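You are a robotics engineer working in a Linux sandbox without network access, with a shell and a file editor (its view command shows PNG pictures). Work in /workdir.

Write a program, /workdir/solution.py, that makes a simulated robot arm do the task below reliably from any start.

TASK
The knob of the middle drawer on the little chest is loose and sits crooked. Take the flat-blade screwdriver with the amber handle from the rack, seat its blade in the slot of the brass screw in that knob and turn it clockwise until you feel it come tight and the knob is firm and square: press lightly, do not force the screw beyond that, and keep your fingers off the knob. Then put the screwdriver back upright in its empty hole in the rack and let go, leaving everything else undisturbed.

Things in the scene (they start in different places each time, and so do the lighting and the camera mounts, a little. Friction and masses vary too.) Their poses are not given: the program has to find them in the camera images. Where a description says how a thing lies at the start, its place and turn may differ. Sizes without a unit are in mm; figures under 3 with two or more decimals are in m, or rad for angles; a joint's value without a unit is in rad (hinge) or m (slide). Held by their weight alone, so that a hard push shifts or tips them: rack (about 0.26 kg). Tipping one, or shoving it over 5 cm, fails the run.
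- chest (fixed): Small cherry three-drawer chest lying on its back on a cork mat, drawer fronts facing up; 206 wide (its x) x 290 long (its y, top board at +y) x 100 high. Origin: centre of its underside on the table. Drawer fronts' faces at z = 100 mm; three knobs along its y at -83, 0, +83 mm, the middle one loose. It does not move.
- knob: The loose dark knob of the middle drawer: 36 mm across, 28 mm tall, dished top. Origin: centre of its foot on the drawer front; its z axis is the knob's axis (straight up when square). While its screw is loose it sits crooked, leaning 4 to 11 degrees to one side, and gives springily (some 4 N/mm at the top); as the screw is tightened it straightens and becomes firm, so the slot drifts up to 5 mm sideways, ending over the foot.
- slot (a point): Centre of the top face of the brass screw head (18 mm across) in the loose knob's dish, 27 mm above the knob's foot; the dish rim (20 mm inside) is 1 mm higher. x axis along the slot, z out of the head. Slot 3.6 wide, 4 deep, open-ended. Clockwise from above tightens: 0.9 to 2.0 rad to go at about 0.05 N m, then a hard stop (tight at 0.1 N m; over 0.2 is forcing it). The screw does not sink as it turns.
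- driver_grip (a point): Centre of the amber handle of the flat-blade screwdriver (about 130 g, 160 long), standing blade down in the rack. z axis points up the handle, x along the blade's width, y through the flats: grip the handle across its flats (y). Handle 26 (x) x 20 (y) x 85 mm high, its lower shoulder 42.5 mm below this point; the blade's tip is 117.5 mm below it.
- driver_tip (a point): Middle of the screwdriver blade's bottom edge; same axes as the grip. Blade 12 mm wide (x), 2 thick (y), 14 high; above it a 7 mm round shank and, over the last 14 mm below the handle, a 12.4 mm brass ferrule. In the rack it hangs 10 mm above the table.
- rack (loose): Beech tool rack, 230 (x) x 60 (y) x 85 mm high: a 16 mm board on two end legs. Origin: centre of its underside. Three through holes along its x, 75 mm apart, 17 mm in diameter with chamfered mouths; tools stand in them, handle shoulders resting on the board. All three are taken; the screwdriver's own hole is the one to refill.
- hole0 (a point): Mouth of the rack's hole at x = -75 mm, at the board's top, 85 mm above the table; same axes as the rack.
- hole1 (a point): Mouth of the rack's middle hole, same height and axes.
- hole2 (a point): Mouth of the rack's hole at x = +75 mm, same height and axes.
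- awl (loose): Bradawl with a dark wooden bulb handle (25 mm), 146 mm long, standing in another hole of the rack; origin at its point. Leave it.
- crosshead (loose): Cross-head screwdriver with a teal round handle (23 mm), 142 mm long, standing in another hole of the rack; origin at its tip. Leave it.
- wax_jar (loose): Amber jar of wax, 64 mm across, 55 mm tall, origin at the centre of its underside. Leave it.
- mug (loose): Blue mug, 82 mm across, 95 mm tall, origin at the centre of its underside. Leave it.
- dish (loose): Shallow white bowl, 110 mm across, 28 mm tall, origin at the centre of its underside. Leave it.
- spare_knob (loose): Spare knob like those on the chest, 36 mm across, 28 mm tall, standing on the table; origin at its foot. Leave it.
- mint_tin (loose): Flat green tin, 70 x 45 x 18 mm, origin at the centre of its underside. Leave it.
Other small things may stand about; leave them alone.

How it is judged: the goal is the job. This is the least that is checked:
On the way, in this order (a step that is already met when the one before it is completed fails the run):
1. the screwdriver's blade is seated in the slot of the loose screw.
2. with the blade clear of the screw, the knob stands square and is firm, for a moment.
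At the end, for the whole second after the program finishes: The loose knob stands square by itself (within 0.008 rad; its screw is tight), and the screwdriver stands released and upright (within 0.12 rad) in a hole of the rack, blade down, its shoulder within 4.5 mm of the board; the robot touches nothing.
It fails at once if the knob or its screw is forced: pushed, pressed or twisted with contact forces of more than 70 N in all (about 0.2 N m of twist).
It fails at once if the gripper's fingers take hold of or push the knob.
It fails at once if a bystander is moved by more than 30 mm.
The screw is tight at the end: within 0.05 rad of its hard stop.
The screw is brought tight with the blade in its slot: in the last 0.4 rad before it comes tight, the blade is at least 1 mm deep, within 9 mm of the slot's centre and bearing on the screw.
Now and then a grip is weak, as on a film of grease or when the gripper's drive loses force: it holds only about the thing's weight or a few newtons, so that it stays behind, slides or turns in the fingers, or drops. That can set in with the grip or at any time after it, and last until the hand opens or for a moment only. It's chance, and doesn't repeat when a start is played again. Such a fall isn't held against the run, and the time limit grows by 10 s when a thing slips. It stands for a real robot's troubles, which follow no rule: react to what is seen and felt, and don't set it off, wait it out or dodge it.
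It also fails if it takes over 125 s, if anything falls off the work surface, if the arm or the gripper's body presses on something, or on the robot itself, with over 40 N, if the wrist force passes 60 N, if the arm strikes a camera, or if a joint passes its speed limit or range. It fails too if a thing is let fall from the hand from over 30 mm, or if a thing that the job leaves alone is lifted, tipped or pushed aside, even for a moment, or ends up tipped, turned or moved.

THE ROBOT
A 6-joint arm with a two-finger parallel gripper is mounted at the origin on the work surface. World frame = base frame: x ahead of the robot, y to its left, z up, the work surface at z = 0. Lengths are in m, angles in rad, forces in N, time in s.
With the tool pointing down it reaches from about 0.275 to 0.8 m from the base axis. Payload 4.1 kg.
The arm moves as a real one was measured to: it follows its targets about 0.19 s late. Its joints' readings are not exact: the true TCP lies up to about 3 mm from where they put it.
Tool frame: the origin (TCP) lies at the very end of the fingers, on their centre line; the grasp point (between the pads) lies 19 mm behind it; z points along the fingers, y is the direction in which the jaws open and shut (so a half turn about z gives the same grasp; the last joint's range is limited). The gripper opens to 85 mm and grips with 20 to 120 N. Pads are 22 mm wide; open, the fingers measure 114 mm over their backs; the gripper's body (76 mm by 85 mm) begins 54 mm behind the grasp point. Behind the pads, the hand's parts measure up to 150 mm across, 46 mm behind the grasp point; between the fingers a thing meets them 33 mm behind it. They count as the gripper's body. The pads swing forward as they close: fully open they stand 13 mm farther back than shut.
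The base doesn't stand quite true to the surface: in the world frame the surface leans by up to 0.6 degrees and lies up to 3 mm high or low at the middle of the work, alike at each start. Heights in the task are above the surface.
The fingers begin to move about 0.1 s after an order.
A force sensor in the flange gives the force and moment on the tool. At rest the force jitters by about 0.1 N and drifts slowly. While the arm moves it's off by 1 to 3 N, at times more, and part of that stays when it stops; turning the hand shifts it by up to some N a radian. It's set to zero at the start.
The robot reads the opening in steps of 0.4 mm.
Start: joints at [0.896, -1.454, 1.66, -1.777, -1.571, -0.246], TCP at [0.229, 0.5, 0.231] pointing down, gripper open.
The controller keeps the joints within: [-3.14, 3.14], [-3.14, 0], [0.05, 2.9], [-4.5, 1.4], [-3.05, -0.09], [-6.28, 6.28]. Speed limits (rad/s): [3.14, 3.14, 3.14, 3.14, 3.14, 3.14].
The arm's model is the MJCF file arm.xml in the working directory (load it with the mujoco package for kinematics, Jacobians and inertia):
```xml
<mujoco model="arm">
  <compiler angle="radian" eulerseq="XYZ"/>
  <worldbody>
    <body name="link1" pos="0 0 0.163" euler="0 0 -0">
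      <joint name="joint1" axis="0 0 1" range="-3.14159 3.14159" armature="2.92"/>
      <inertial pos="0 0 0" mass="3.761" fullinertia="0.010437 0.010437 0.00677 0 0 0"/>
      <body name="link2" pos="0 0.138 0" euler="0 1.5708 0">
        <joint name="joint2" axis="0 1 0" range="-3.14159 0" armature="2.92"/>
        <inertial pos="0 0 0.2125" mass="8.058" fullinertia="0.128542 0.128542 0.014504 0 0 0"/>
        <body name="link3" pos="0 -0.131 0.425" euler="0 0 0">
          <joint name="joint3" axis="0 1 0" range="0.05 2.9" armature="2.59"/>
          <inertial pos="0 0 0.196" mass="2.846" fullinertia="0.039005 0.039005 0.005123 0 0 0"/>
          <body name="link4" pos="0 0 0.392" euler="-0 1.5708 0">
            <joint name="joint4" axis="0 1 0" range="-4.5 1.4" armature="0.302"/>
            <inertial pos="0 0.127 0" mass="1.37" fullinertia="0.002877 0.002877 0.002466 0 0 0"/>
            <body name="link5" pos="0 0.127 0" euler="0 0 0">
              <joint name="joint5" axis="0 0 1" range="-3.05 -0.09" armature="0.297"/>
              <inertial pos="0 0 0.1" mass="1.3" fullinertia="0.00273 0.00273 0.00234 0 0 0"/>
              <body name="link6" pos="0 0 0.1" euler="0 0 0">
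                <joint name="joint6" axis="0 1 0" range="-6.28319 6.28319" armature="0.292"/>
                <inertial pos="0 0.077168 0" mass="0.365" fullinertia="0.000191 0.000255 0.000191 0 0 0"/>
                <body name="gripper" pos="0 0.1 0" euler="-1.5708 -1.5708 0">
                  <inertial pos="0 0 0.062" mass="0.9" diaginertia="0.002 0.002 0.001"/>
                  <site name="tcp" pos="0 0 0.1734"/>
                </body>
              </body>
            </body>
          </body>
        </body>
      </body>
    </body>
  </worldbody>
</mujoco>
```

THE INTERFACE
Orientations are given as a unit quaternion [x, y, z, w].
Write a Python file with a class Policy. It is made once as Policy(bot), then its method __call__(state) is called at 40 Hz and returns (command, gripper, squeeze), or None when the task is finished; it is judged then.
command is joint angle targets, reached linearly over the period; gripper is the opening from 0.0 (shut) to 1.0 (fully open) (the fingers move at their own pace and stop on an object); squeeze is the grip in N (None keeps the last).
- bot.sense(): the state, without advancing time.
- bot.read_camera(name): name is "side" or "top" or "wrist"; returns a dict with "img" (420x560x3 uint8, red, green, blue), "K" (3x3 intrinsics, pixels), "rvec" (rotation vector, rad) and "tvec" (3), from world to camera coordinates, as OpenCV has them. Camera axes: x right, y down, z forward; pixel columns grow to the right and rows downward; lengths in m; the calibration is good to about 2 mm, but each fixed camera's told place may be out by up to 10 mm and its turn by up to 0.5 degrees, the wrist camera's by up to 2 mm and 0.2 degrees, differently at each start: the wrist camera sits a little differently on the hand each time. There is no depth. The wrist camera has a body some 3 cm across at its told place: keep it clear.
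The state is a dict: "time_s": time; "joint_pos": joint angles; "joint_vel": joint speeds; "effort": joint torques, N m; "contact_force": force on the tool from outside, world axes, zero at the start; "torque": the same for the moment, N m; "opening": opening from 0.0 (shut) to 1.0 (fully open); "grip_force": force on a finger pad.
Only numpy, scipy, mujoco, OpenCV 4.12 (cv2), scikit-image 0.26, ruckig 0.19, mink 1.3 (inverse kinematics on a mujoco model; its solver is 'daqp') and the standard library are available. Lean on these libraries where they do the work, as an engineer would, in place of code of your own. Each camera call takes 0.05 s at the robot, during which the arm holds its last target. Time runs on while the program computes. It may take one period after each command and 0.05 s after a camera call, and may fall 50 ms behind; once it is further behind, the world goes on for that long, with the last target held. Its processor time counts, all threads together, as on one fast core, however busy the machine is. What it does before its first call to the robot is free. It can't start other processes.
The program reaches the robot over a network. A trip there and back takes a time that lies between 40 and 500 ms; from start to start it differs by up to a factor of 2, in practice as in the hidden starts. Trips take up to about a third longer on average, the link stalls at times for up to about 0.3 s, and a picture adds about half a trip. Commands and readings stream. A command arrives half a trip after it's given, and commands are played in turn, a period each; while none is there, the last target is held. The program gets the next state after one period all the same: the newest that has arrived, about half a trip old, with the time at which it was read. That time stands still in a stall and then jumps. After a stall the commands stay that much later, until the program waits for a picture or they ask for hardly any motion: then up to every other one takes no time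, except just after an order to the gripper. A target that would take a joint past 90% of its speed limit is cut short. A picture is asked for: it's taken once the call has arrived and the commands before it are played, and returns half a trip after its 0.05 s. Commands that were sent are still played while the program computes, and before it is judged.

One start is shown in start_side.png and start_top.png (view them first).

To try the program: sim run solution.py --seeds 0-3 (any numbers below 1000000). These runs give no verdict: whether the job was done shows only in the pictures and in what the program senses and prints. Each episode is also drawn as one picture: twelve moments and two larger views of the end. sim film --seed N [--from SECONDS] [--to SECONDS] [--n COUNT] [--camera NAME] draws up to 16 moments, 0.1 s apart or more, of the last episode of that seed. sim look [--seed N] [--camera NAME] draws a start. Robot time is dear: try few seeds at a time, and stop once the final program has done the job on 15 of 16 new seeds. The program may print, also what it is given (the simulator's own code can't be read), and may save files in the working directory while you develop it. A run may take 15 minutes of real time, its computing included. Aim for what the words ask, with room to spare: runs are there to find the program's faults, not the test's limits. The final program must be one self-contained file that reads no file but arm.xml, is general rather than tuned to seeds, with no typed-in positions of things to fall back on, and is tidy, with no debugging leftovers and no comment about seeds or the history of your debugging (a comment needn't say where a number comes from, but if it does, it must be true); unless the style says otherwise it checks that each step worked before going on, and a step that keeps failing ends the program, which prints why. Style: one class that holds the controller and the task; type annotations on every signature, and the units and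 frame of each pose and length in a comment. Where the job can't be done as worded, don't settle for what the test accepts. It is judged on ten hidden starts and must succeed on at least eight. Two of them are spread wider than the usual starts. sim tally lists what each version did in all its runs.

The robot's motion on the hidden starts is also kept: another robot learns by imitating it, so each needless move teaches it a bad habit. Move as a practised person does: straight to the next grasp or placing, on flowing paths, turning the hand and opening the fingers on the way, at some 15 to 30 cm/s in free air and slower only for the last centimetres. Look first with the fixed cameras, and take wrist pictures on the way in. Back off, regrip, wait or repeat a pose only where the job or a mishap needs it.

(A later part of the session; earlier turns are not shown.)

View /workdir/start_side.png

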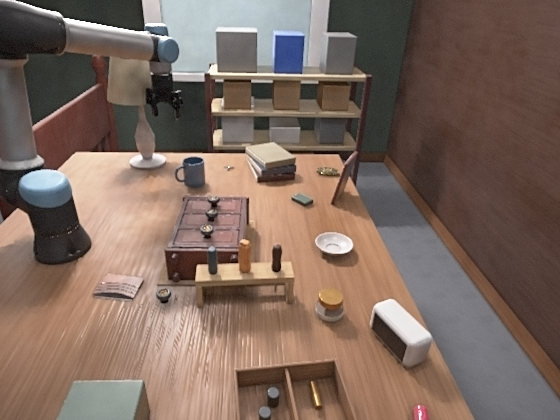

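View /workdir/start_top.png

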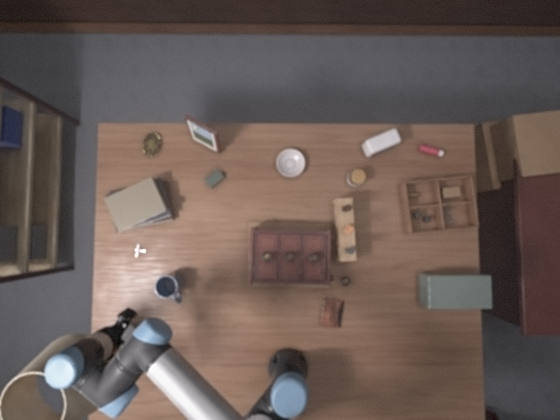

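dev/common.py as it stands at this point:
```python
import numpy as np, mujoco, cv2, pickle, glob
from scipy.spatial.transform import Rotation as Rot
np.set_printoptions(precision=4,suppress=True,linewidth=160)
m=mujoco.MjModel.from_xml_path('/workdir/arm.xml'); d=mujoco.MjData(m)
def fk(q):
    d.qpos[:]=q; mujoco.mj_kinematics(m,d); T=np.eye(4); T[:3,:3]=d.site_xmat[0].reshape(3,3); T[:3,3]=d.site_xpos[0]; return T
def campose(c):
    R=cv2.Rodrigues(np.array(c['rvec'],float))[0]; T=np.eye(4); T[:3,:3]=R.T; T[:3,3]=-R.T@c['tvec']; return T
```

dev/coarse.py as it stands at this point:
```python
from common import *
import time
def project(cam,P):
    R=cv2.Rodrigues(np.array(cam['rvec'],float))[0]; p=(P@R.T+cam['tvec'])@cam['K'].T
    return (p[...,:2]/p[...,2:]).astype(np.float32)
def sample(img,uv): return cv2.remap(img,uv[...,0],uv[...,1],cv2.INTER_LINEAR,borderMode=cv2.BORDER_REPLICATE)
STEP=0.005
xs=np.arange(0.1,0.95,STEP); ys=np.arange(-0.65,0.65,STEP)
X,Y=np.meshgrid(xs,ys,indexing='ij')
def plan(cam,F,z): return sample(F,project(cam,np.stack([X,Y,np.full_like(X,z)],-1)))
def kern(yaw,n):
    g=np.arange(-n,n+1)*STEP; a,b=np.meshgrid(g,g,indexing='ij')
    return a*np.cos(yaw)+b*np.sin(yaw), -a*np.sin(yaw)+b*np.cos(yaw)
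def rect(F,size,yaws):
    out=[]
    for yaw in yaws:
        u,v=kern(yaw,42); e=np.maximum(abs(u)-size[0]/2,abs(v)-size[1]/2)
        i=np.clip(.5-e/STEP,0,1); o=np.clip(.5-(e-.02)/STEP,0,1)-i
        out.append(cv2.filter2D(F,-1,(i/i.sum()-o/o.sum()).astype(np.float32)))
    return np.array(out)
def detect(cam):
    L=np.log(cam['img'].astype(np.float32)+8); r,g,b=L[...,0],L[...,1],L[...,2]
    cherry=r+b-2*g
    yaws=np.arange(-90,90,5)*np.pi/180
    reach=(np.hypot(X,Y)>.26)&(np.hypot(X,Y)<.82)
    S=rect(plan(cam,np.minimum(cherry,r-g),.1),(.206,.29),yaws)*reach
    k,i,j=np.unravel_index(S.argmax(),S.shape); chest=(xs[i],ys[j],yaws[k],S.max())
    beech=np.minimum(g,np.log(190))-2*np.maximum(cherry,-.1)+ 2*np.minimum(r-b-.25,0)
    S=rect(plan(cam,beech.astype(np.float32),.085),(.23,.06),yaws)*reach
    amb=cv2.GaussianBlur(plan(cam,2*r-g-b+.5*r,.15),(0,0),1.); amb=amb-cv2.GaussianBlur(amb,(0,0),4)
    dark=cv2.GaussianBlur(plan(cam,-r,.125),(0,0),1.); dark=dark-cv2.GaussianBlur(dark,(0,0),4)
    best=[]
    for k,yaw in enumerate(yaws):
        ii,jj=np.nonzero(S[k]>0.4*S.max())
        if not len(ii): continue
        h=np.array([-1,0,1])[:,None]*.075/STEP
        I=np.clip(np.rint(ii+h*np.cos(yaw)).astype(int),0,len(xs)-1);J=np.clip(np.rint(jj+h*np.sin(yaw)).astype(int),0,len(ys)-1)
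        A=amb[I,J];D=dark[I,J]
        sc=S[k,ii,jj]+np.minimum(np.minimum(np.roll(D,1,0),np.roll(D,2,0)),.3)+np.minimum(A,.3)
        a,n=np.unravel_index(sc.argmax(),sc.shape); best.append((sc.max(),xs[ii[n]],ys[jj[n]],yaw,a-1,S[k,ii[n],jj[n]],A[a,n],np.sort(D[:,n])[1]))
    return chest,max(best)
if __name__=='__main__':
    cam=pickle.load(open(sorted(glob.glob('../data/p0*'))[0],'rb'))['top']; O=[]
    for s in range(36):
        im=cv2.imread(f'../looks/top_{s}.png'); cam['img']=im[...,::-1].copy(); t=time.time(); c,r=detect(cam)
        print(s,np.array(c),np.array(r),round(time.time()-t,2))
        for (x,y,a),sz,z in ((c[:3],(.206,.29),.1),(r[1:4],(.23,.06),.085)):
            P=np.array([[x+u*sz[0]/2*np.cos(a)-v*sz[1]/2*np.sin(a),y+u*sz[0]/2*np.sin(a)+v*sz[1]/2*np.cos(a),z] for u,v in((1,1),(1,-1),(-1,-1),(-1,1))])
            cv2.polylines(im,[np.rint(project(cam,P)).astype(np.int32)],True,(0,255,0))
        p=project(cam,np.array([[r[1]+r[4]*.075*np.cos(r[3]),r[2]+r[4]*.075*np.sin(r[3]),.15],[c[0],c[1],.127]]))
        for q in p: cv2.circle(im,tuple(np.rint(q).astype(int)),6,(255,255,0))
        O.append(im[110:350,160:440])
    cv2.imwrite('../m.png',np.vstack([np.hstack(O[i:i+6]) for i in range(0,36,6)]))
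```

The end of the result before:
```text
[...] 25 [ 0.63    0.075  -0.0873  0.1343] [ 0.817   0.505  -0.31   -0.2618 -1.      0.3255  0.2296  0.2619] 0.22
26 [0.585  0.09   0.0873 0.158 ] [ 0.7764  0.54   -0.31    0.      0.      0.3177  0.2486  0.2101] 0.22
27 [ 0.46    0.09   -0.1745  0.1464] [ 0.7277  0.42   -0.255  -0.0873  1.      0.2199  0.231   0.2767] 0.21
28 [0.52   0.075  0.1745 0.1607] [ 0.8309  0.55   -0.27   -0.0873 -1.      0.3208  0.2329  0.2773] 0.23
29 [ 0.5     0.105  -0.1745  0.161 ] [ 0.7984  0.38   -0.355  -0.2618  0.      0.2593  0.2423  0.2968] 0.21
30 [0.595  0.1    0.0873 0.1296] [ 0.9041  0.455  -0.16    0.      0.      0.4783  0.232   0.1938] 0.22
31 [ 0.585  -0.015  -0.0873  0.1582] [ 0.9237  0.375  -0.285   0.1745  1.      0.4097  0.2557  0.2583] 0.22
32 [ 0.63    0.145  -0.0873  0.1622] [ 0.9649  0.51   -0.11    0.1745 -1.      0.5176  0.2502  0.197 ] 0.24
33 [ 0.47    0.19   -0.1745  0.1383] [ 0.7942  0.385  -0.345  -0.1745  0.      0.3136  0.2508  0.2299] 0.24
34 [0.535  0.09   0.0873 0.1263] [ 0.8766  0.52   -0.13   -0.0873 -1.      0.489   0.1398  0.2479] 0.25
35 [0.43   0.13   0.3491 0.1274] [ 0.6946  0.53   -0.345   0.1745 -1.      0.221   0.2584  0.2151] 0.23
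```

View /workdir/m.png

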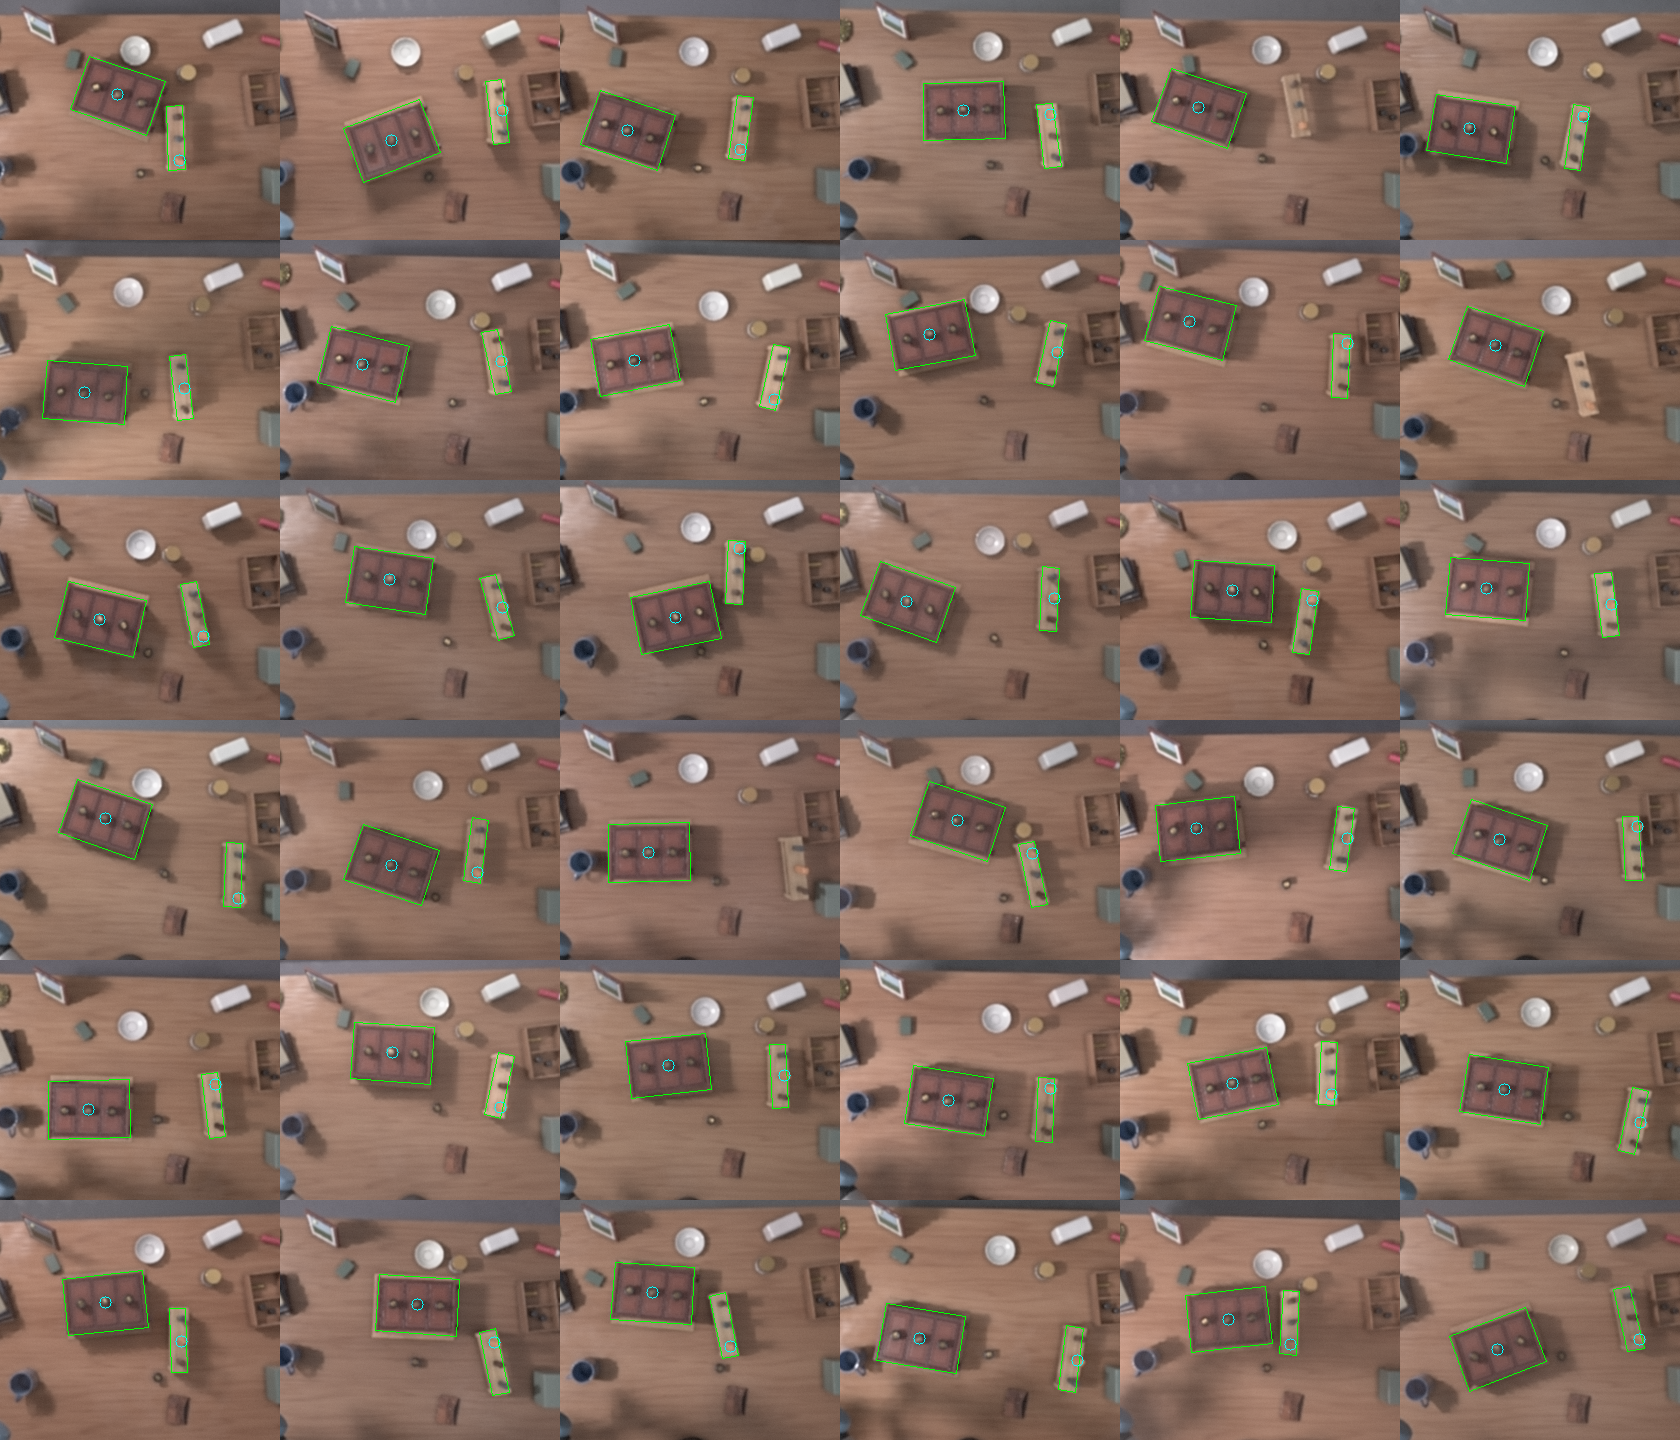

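```bash
cd /workdir/dev; sed -i 's/reach=(np.hypot(X,Y)>.26)/reach=(X>.26)/' coarse.py
cat > base.py <<'E'
class Base:
    def __init__(s,bot):
        s.bot=bot; s.st=bot.sense(); s.q=np.array(s.st['joint_pos']); T=fk(s.q)
        s.p=np.r_[T[:3,3],np.arctan2(T[1,0],T[0,0])]; s.g=1.; s.f=40.; s.log=[]; s.pics={}; s.gen=s.task(); s.tag=''
    def ik(s,p):
        c,n=np.cos(p[3]),np.sin(p[3]); R=np.array([[c,n,0],[n,-c,0],[0,0,-1.]]); J=np.zeros((6,6)); q=s.q.copy()
        for _ in range(3):
            T=fk(q); mujoco.mj_comPos(m,d); mujoco.mj_jacSite(m,d,J[:3],J[3:],0)
            q+=np.linalg.solve(J,np.r_[p[:3]-T[:3,3],cv2.Rodrigues(R@T[:3,:3].T)[0].ravel()])
        return q
    def __call__(s,st):
        s.st=st
        try: next(s.gen)
        except StopIteration:
            import time; pickle.dump(dict(log=s.log,pics=s.pics),open(f'/workdir/data/{s.name}_{time.time_ns()}.pkl','wb')); return None
        s.q=s.ik(s.p); s.log.append((s.tag,s.p.copy(),s.g,st)); return s.q,s.g,s.f
    def move(s,p,v=.25,w=1.2):
        p=np.array(p,float);p0=s.p.copy(); T=max(np.linalg.norm((p-p0)[:3])/v*1.5,abs(p[3]-p0[3])/w*1.5,.5); n=int(T*40)
        for i in range(1,n+1):
            u=i/n; s.p=p0+(p-p0)*u**3*(10-15*u+6*u*u); yield
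    def wait(s,t):
        for _ in range(int(t*40)): yield
    def pic(s,k,cam='wrist'):
        c=s.bot.read_camera(cam); c['st']=s.bot.sense(); c['p']=s.p.copy(); s.pics[k]=c; return c
E
cat > t1.py <<'E'
class Policy(Base):
    name='t1'
    def task(s):
        c,r=detect(s.pic('top','top')); print(c,r)
        h=np.array([r[1]+r[4]*.075*np.cos(r[3]),r[2]+r[4]*.075*np.sin(r[3])]); a=r[3]
        yield from s.move([c[0],c[1],.23,.3]); s.pic('k0')
        yield from s.move([c[0],c[1],.17,.3]); s.pic('k1')
        yield from s.move([c[0],c[1],.23,a])
        yield from s.move([*h,.25,a]); s.pic('d0')
        yield from s.move([*h,.2,a]); s.pic('d1')
E
mk(){ (cat common.py; sed -n '2,/^if __name__/p' coarse.py | sed '$d'; cat base.py $1.py) > run_$1.py; }; mk t1; cd ..; sim run dev/run_t1.py --seeds 0-5
```

```text
seed 0: ran (11.82 s, 0.3 s of it while the program computed)
  peaks (forces smoothed over 0.04 s; joint_speed as a share of its limit): {'wrist_N': 1.33, 'joint_speed': 0.25}
  printed:
    (np.float64(0.6300000000000004), np.float64(0.035000000000000586), np.float64(-0.3490658503988659), np.float32(0.15355346)) (np.float32(0.81657124), np.float64(0.4750000000000003), np.float64(-0.1699999999999996), np.float64(0.0), np.int64(-1), np.float32(0.37201333), np.float32(0.18780494), np.float32(0.25675297))
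seed 1: ran (11.37 s, 0.16 s of it while the program computed)
  peaks (forces smoothed over 0.04 s; joint_speed as a share of its limit): {'wrist_N': 1.07, 'joint_speed': 0.23}
  printed:
    (np.float64(0.4600000000000003), np.float64(0.08000000000000063), np.float64(0.3490658503988659), np.float32(0.12611483)) (np.float32(0.90686077), np.float64(0.5550000000000004), np.float64(-0.3049999999999997), np.float64(0.08726646259971647), np.int64(0), np.float32(0.40384072), np.float32(0.24726224), np.float32(0.2557578))
seed 2: ran (10.97 s, 0.3 s of it while the program computed)
  peaks (forces smoothed over 0.04 s; joint_speed as a share of its limit): {'wrist_N': 1.07, 'joint_speed': 0.37}
  printed:
    (np.float64(0.5050000000000003), np.float64(0.21500000000000075), np.float64(-0.2617993877991494), np.float32(0.1610014)) (np.float32(0.75041914), np.float64(0.5150000000000003), np.float64(-0.1899999999999996), np.float64(-0.17453292519943295), np.int64(-1), np.float32(0.3147881), np.float32(0.1679914), np.float32(0.26763964))
seed 3: ran (10.13 s, 0.16 s of it while the program computed)
  peaks (forces smoothed over 0.04 s; joint_speed as a share of its limit): {'wrist_N': 1.07, 'joint_speed': 0.21}
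  printed:
    (np.float64(0.5550000000000004), np.float64(0.035000000000000586), np.float64(0.08726646259971647), np.float32(0.1441737)) (np.float32(0.8028444), np.float64(0.4700000000000003), np.float64(-0.2799999999999997), np.float64(0.17453292519943295), np.int64(1), np.float32(0.35801497), np.float32(0.21356869), np.float32(0.23126078))
seed 4: ran (11.74 s, 0.19 s of it while the program computed)
  peaks (forces smoothed over 0.04 s; joint_speed as a share of its limit): {'wrist_N': 1.08, 'joint_speed': 0.44}
  printed:
    (np.float64(0.5800000000000004), np.float64(0.19500000000000073), np.float64(-0.3490658503988659), np.float32(0.15064175)) (np.float32(0.60332936), np.float64(0.29500000000000015), np.float64(0.500000000000001), np.float64(-0.4363323129985824), np.int64(-1), np.float32(0.31398857), np.float32(0.320755), np.float32(-0.010659218))
seed 5: ran (10.49 s, 0.19 s of it while the program computed)
  peaks (forces smoothed over 0.04 s; joint_speed as a share of its limit): {'wrist_N': 1.35, 'joint_speed': 0.35}
  printed:
    (np.float64(0.5000000000000003), np.float64(0.21000000000000074), np.float64(-0.17453292519943295), np.float32(0.167834)) (np.float32(0.87622786), np.float64(0.4650000000000003), np.float64(-0.1699999999999996), np.float64(-0.17453292519943295), np.int64(1), np.float32(0.32723996), np.float32(0.2509365), np.float32(0.29805136))
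seed 0 drawn, picture: /workdir/pics/film_8_0.png
seed 1 drawn, picture: /workdir/pics/film_8_1.png
seed 2 drawn, picture: /workdir/pics/film_8_2.png
seed 3 drawn, picture: /workdir/pics/film_8_3.png
seed 4 drawn, picture: /workdir/pics/film_8_4.png
seed 5 drawn, picture: /workdir/pics/film_8_5.png
6 run
```

```bash
cd /workdir/dev; python -c "
from common import *
Ds=[pickle.load(open(f,'rb')) for f in sorted(glob.glob('../data/t1*'))]
for i,D in enumerate(Ds): print(D['pics']['k0']['p'])
cv2.imwrite('../m.png',np.vstack([np.hstack([D['pics'][k]['img'][...,::-1] for k in ('k1','d0','d1')]) for D in Ds[:3]]))
cv2.imwrite('../m2.png',np.vstack([np.hstack([D['pics'][k]['img'][...,::-1] for k in ('k1','d0','d1')]) for D in Ds[3:]]))
"
```

View /workdir/m.png

View /workdir/m2.png

```text
[0.555 0.035 0.23  0.3  ]
[0.46 0.08 0.23 0.3 ]
[0.63  0.035 0.23  0.3  ]
[0.505 0.215 0.23  0.3  ]
[0.58  0.195 0.23  0.3  ]
[0.5  0.21 0.23 0.3 ]
```

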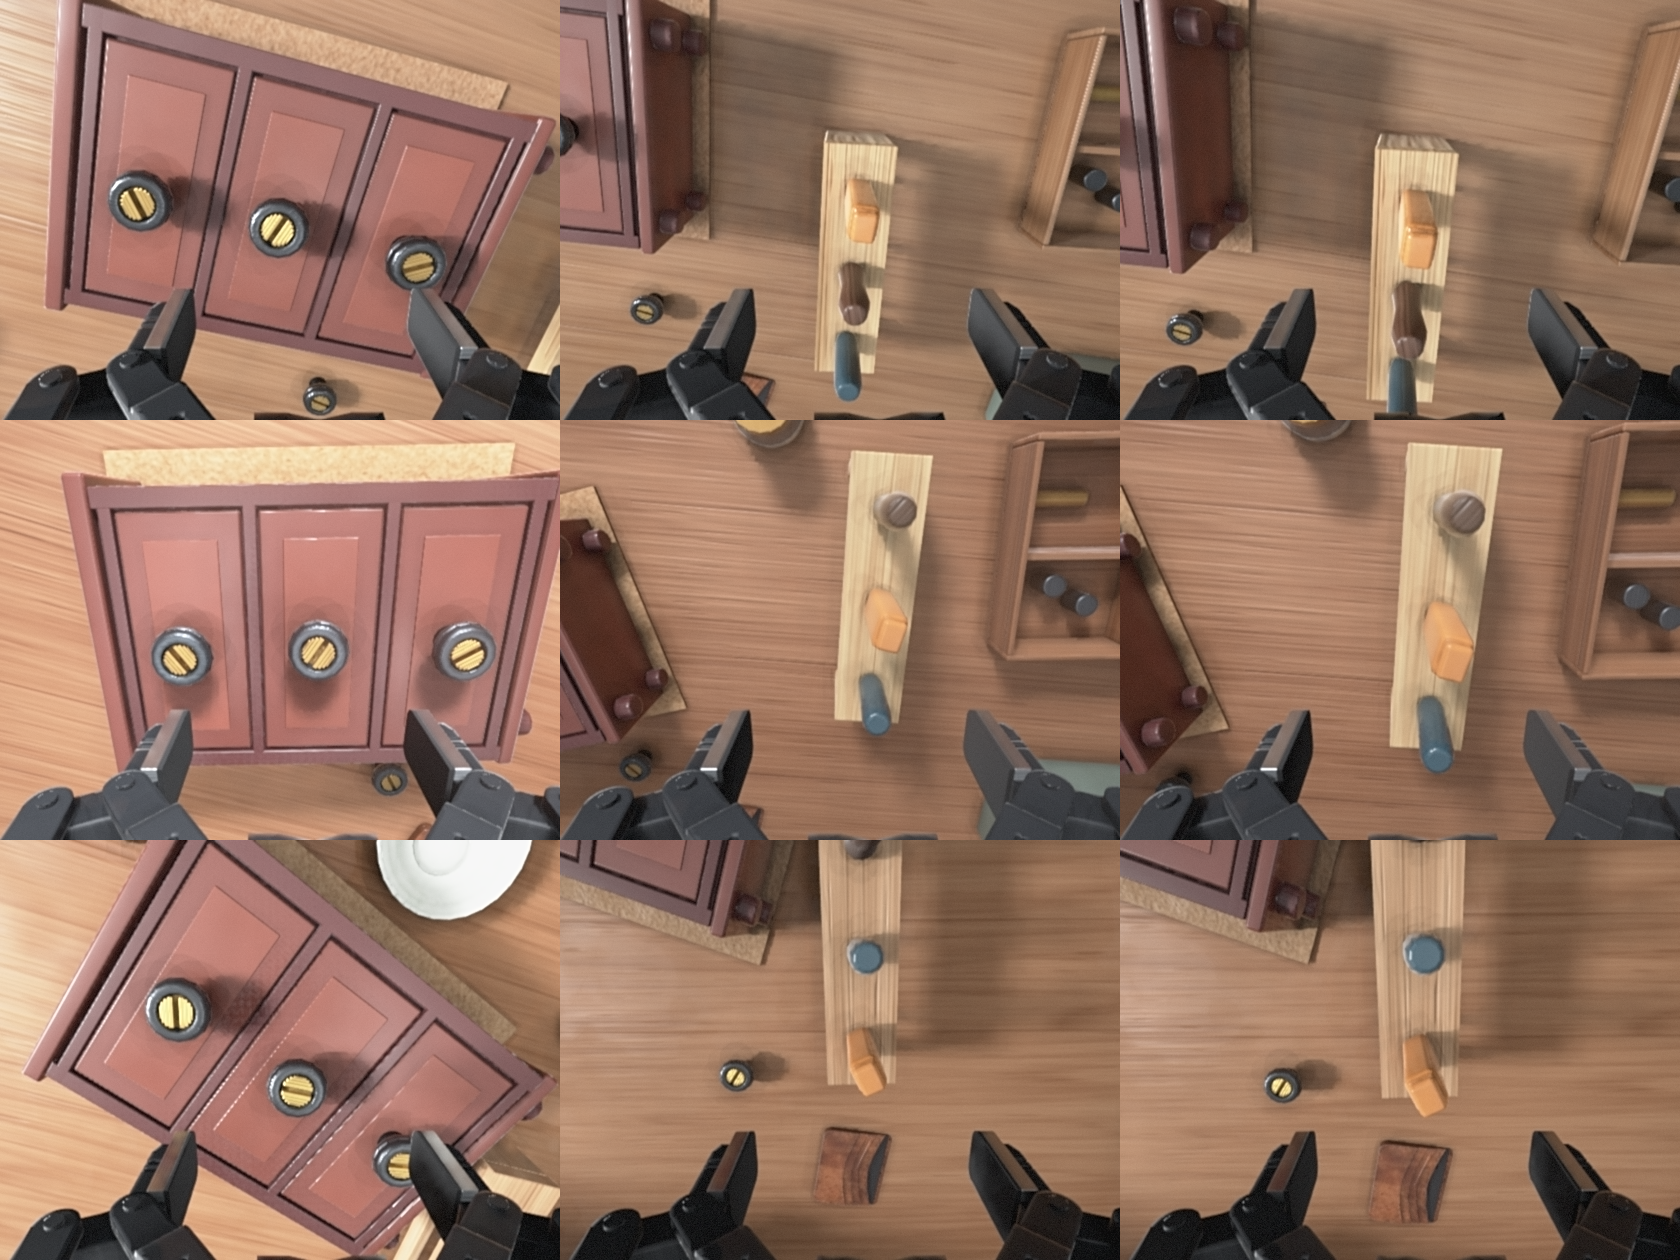

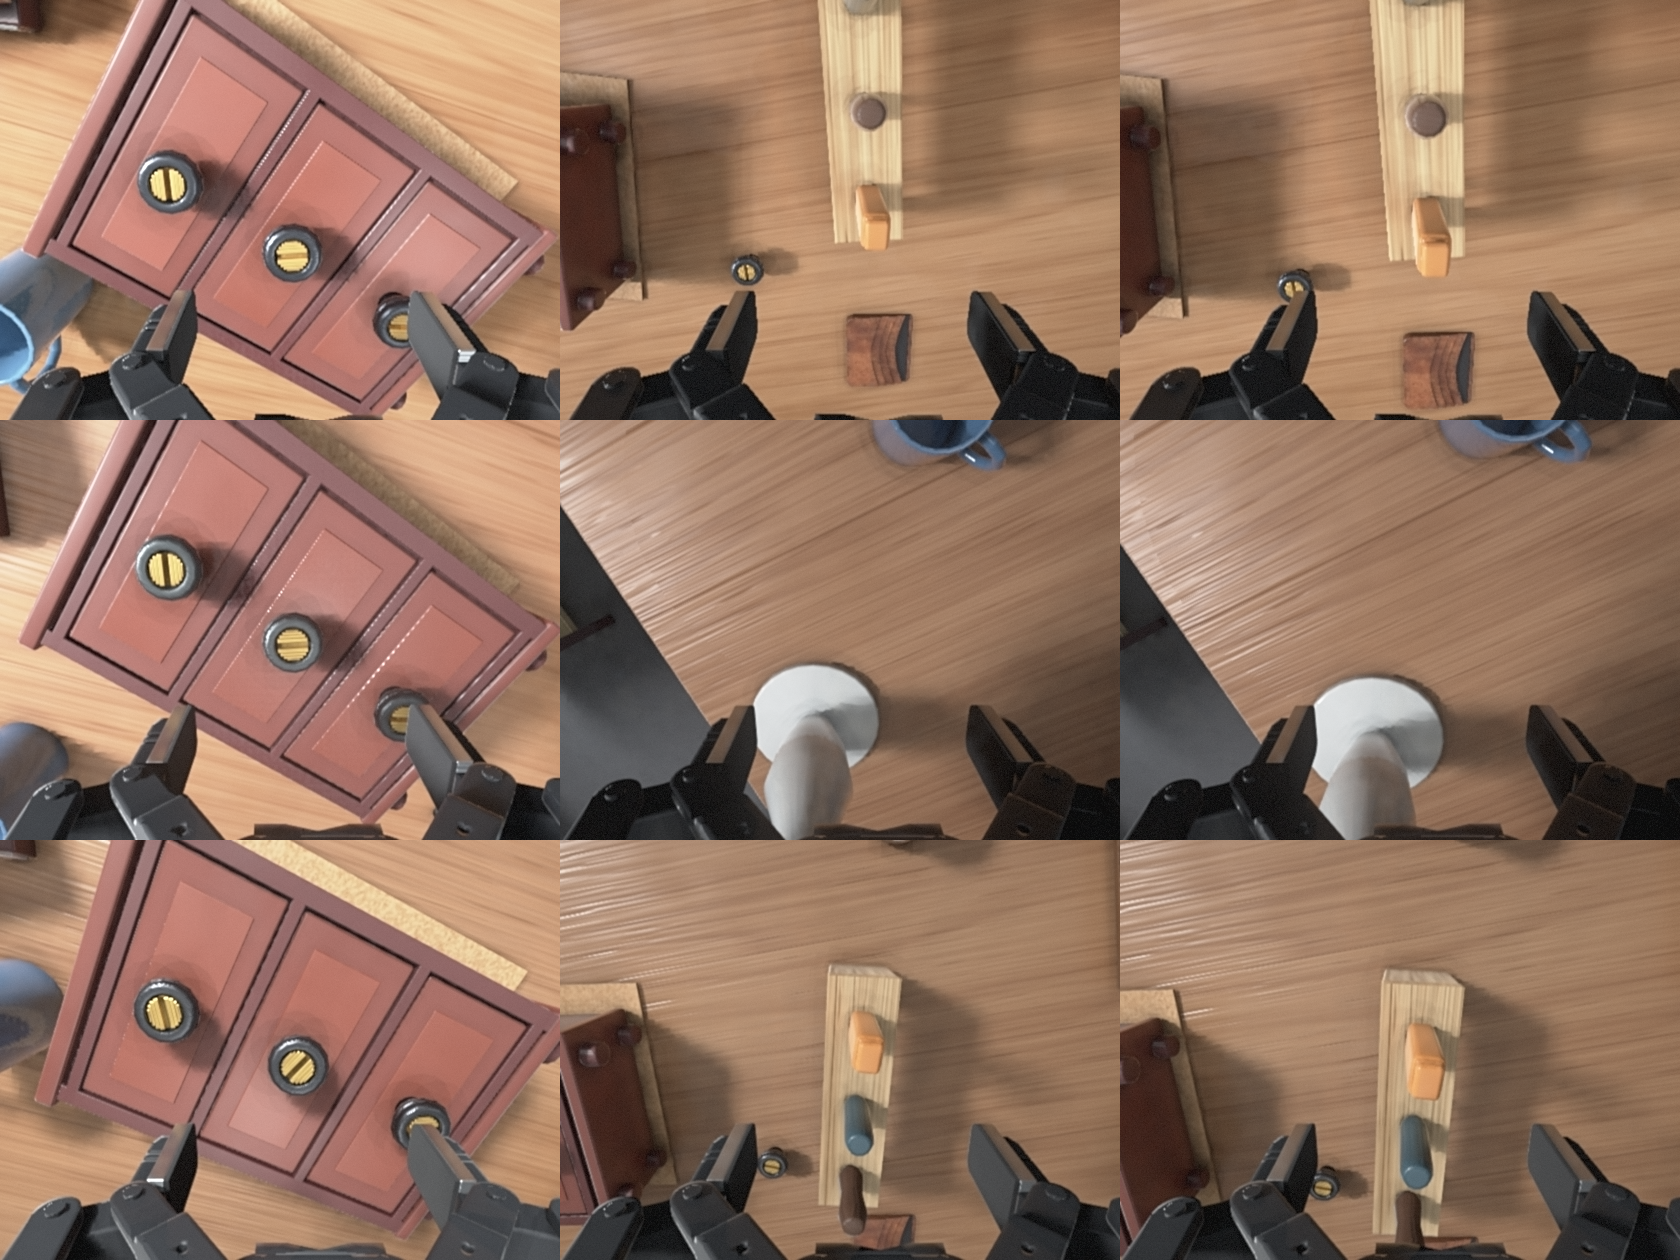

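```bash
cd /workdir/dev; python -c "
from common import *
from coarse import project
Ds=[pickle.load(open(f,'rb')) for f in sorted(glob.glob('../data/t1*'))]
M=np.linalg.inv(fk([ 0.895896, -1.4535  ,  1.660008, -1.777296, -1.5708  , -0.246108]))@campose(pickle.load(open(sorted(glob.glob('../data/p0*'))[0],'rb'))['wrist'])
np.save('mount.npy',M)
for k in ('k0','k1','d0','d1'):
  for D in Ds[:3]:
    c=D['pics'][k]; print(k,c['p'],(campose(c)@np.linalg.inv(M))[:3,3],fk(c['st']['joint_pos'])[:3,3],c['st']['time_s'])
def crop(D,k,z,r=55):
    c=D['pics'][k]; u=project(c,np.array([*c['p'][:2],z])); return cv2.resize(cv2.getRectSubPix(c['img'][...,::-1].copy(),(2*r,2*r),tuple(map(float,u))),(330,330),interpolation=cv2.INTER_CUBIC)
Ds.pop(4)
cv2.imwrite('../m.png',np.vstack([np.hstack([crop(D,k,z,r) for D in Ds]) for k,z,r in (('k0',.127,40),('k1',.127,40),('d0',.14,55),('d1',.14,55))]))
"
```

View /workdir/m.png

```text
k0 [0.555 0.035 0.23  0.3  ] [0.5535 0.0371 0.23  ] [0.5546 0.0355 0.23  ] 4.2
k0 [0.46 0.08 0.23 0.3 ] [0.4587 0.0824 0.23  ] [0.4598 0.0804 0.23  ] 4.0417
k0 [0.63  0.035 0.23  0.3  ] [0.6291 0.0361 0.23  ] [0.6298 0.0352 0.23  ] 5.0167
k1 [0.555 0.035 0.17  0.3  ] [0.5552 0.035  0.1865] [0.555  0.035  0.1738] 5.0917
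k1 [0.46 0.08 0.17 0.3 ] [0.4603 0.08   0.1865] [0.46   0.08   0.1713] 5.2333
k1 [0.63  0.035 0.17  0.3  ] [0.6302 0.035  0.1865] [0.63   0.035  0.1745] 6.125
d0 [ 0.5439 -0.267   0.25    0.1745] [ 0.5441 -0.2618  0.2496] [ 0.5439 -0.2656  0.2499] 7.8
d0 [ 0.555  -0.305   0.25    0.0873] [ 0.5541 -0.3013  0.2498] [ 0.5549 -0.3045  0.2499] 8.725
d0 [ 0.4  -0.17  0.25  0.  ] [ 0.4045 -0.1662  0.2497] [ 0.4006 -0.1695  0.25  ] 9.2083
d1 [ 0.5439 -0.267   0.2     0.1745] [ 0.5439 -0.2671  0.2121] [ 0.5438 -0.267   0.2031] 8.7333
d1 [ 0.555  -0.305   0.2     0.0873] [ 0.555  -0.305   0.2089] [ 0.555  -0.305   0.2013] 9.8667
d1 [ 0.4  -0.17  0.2   0.  ] [ 0.4001 -0.1701  0.2138] [ 0.4    -0.17    0.2015] 10.35
```

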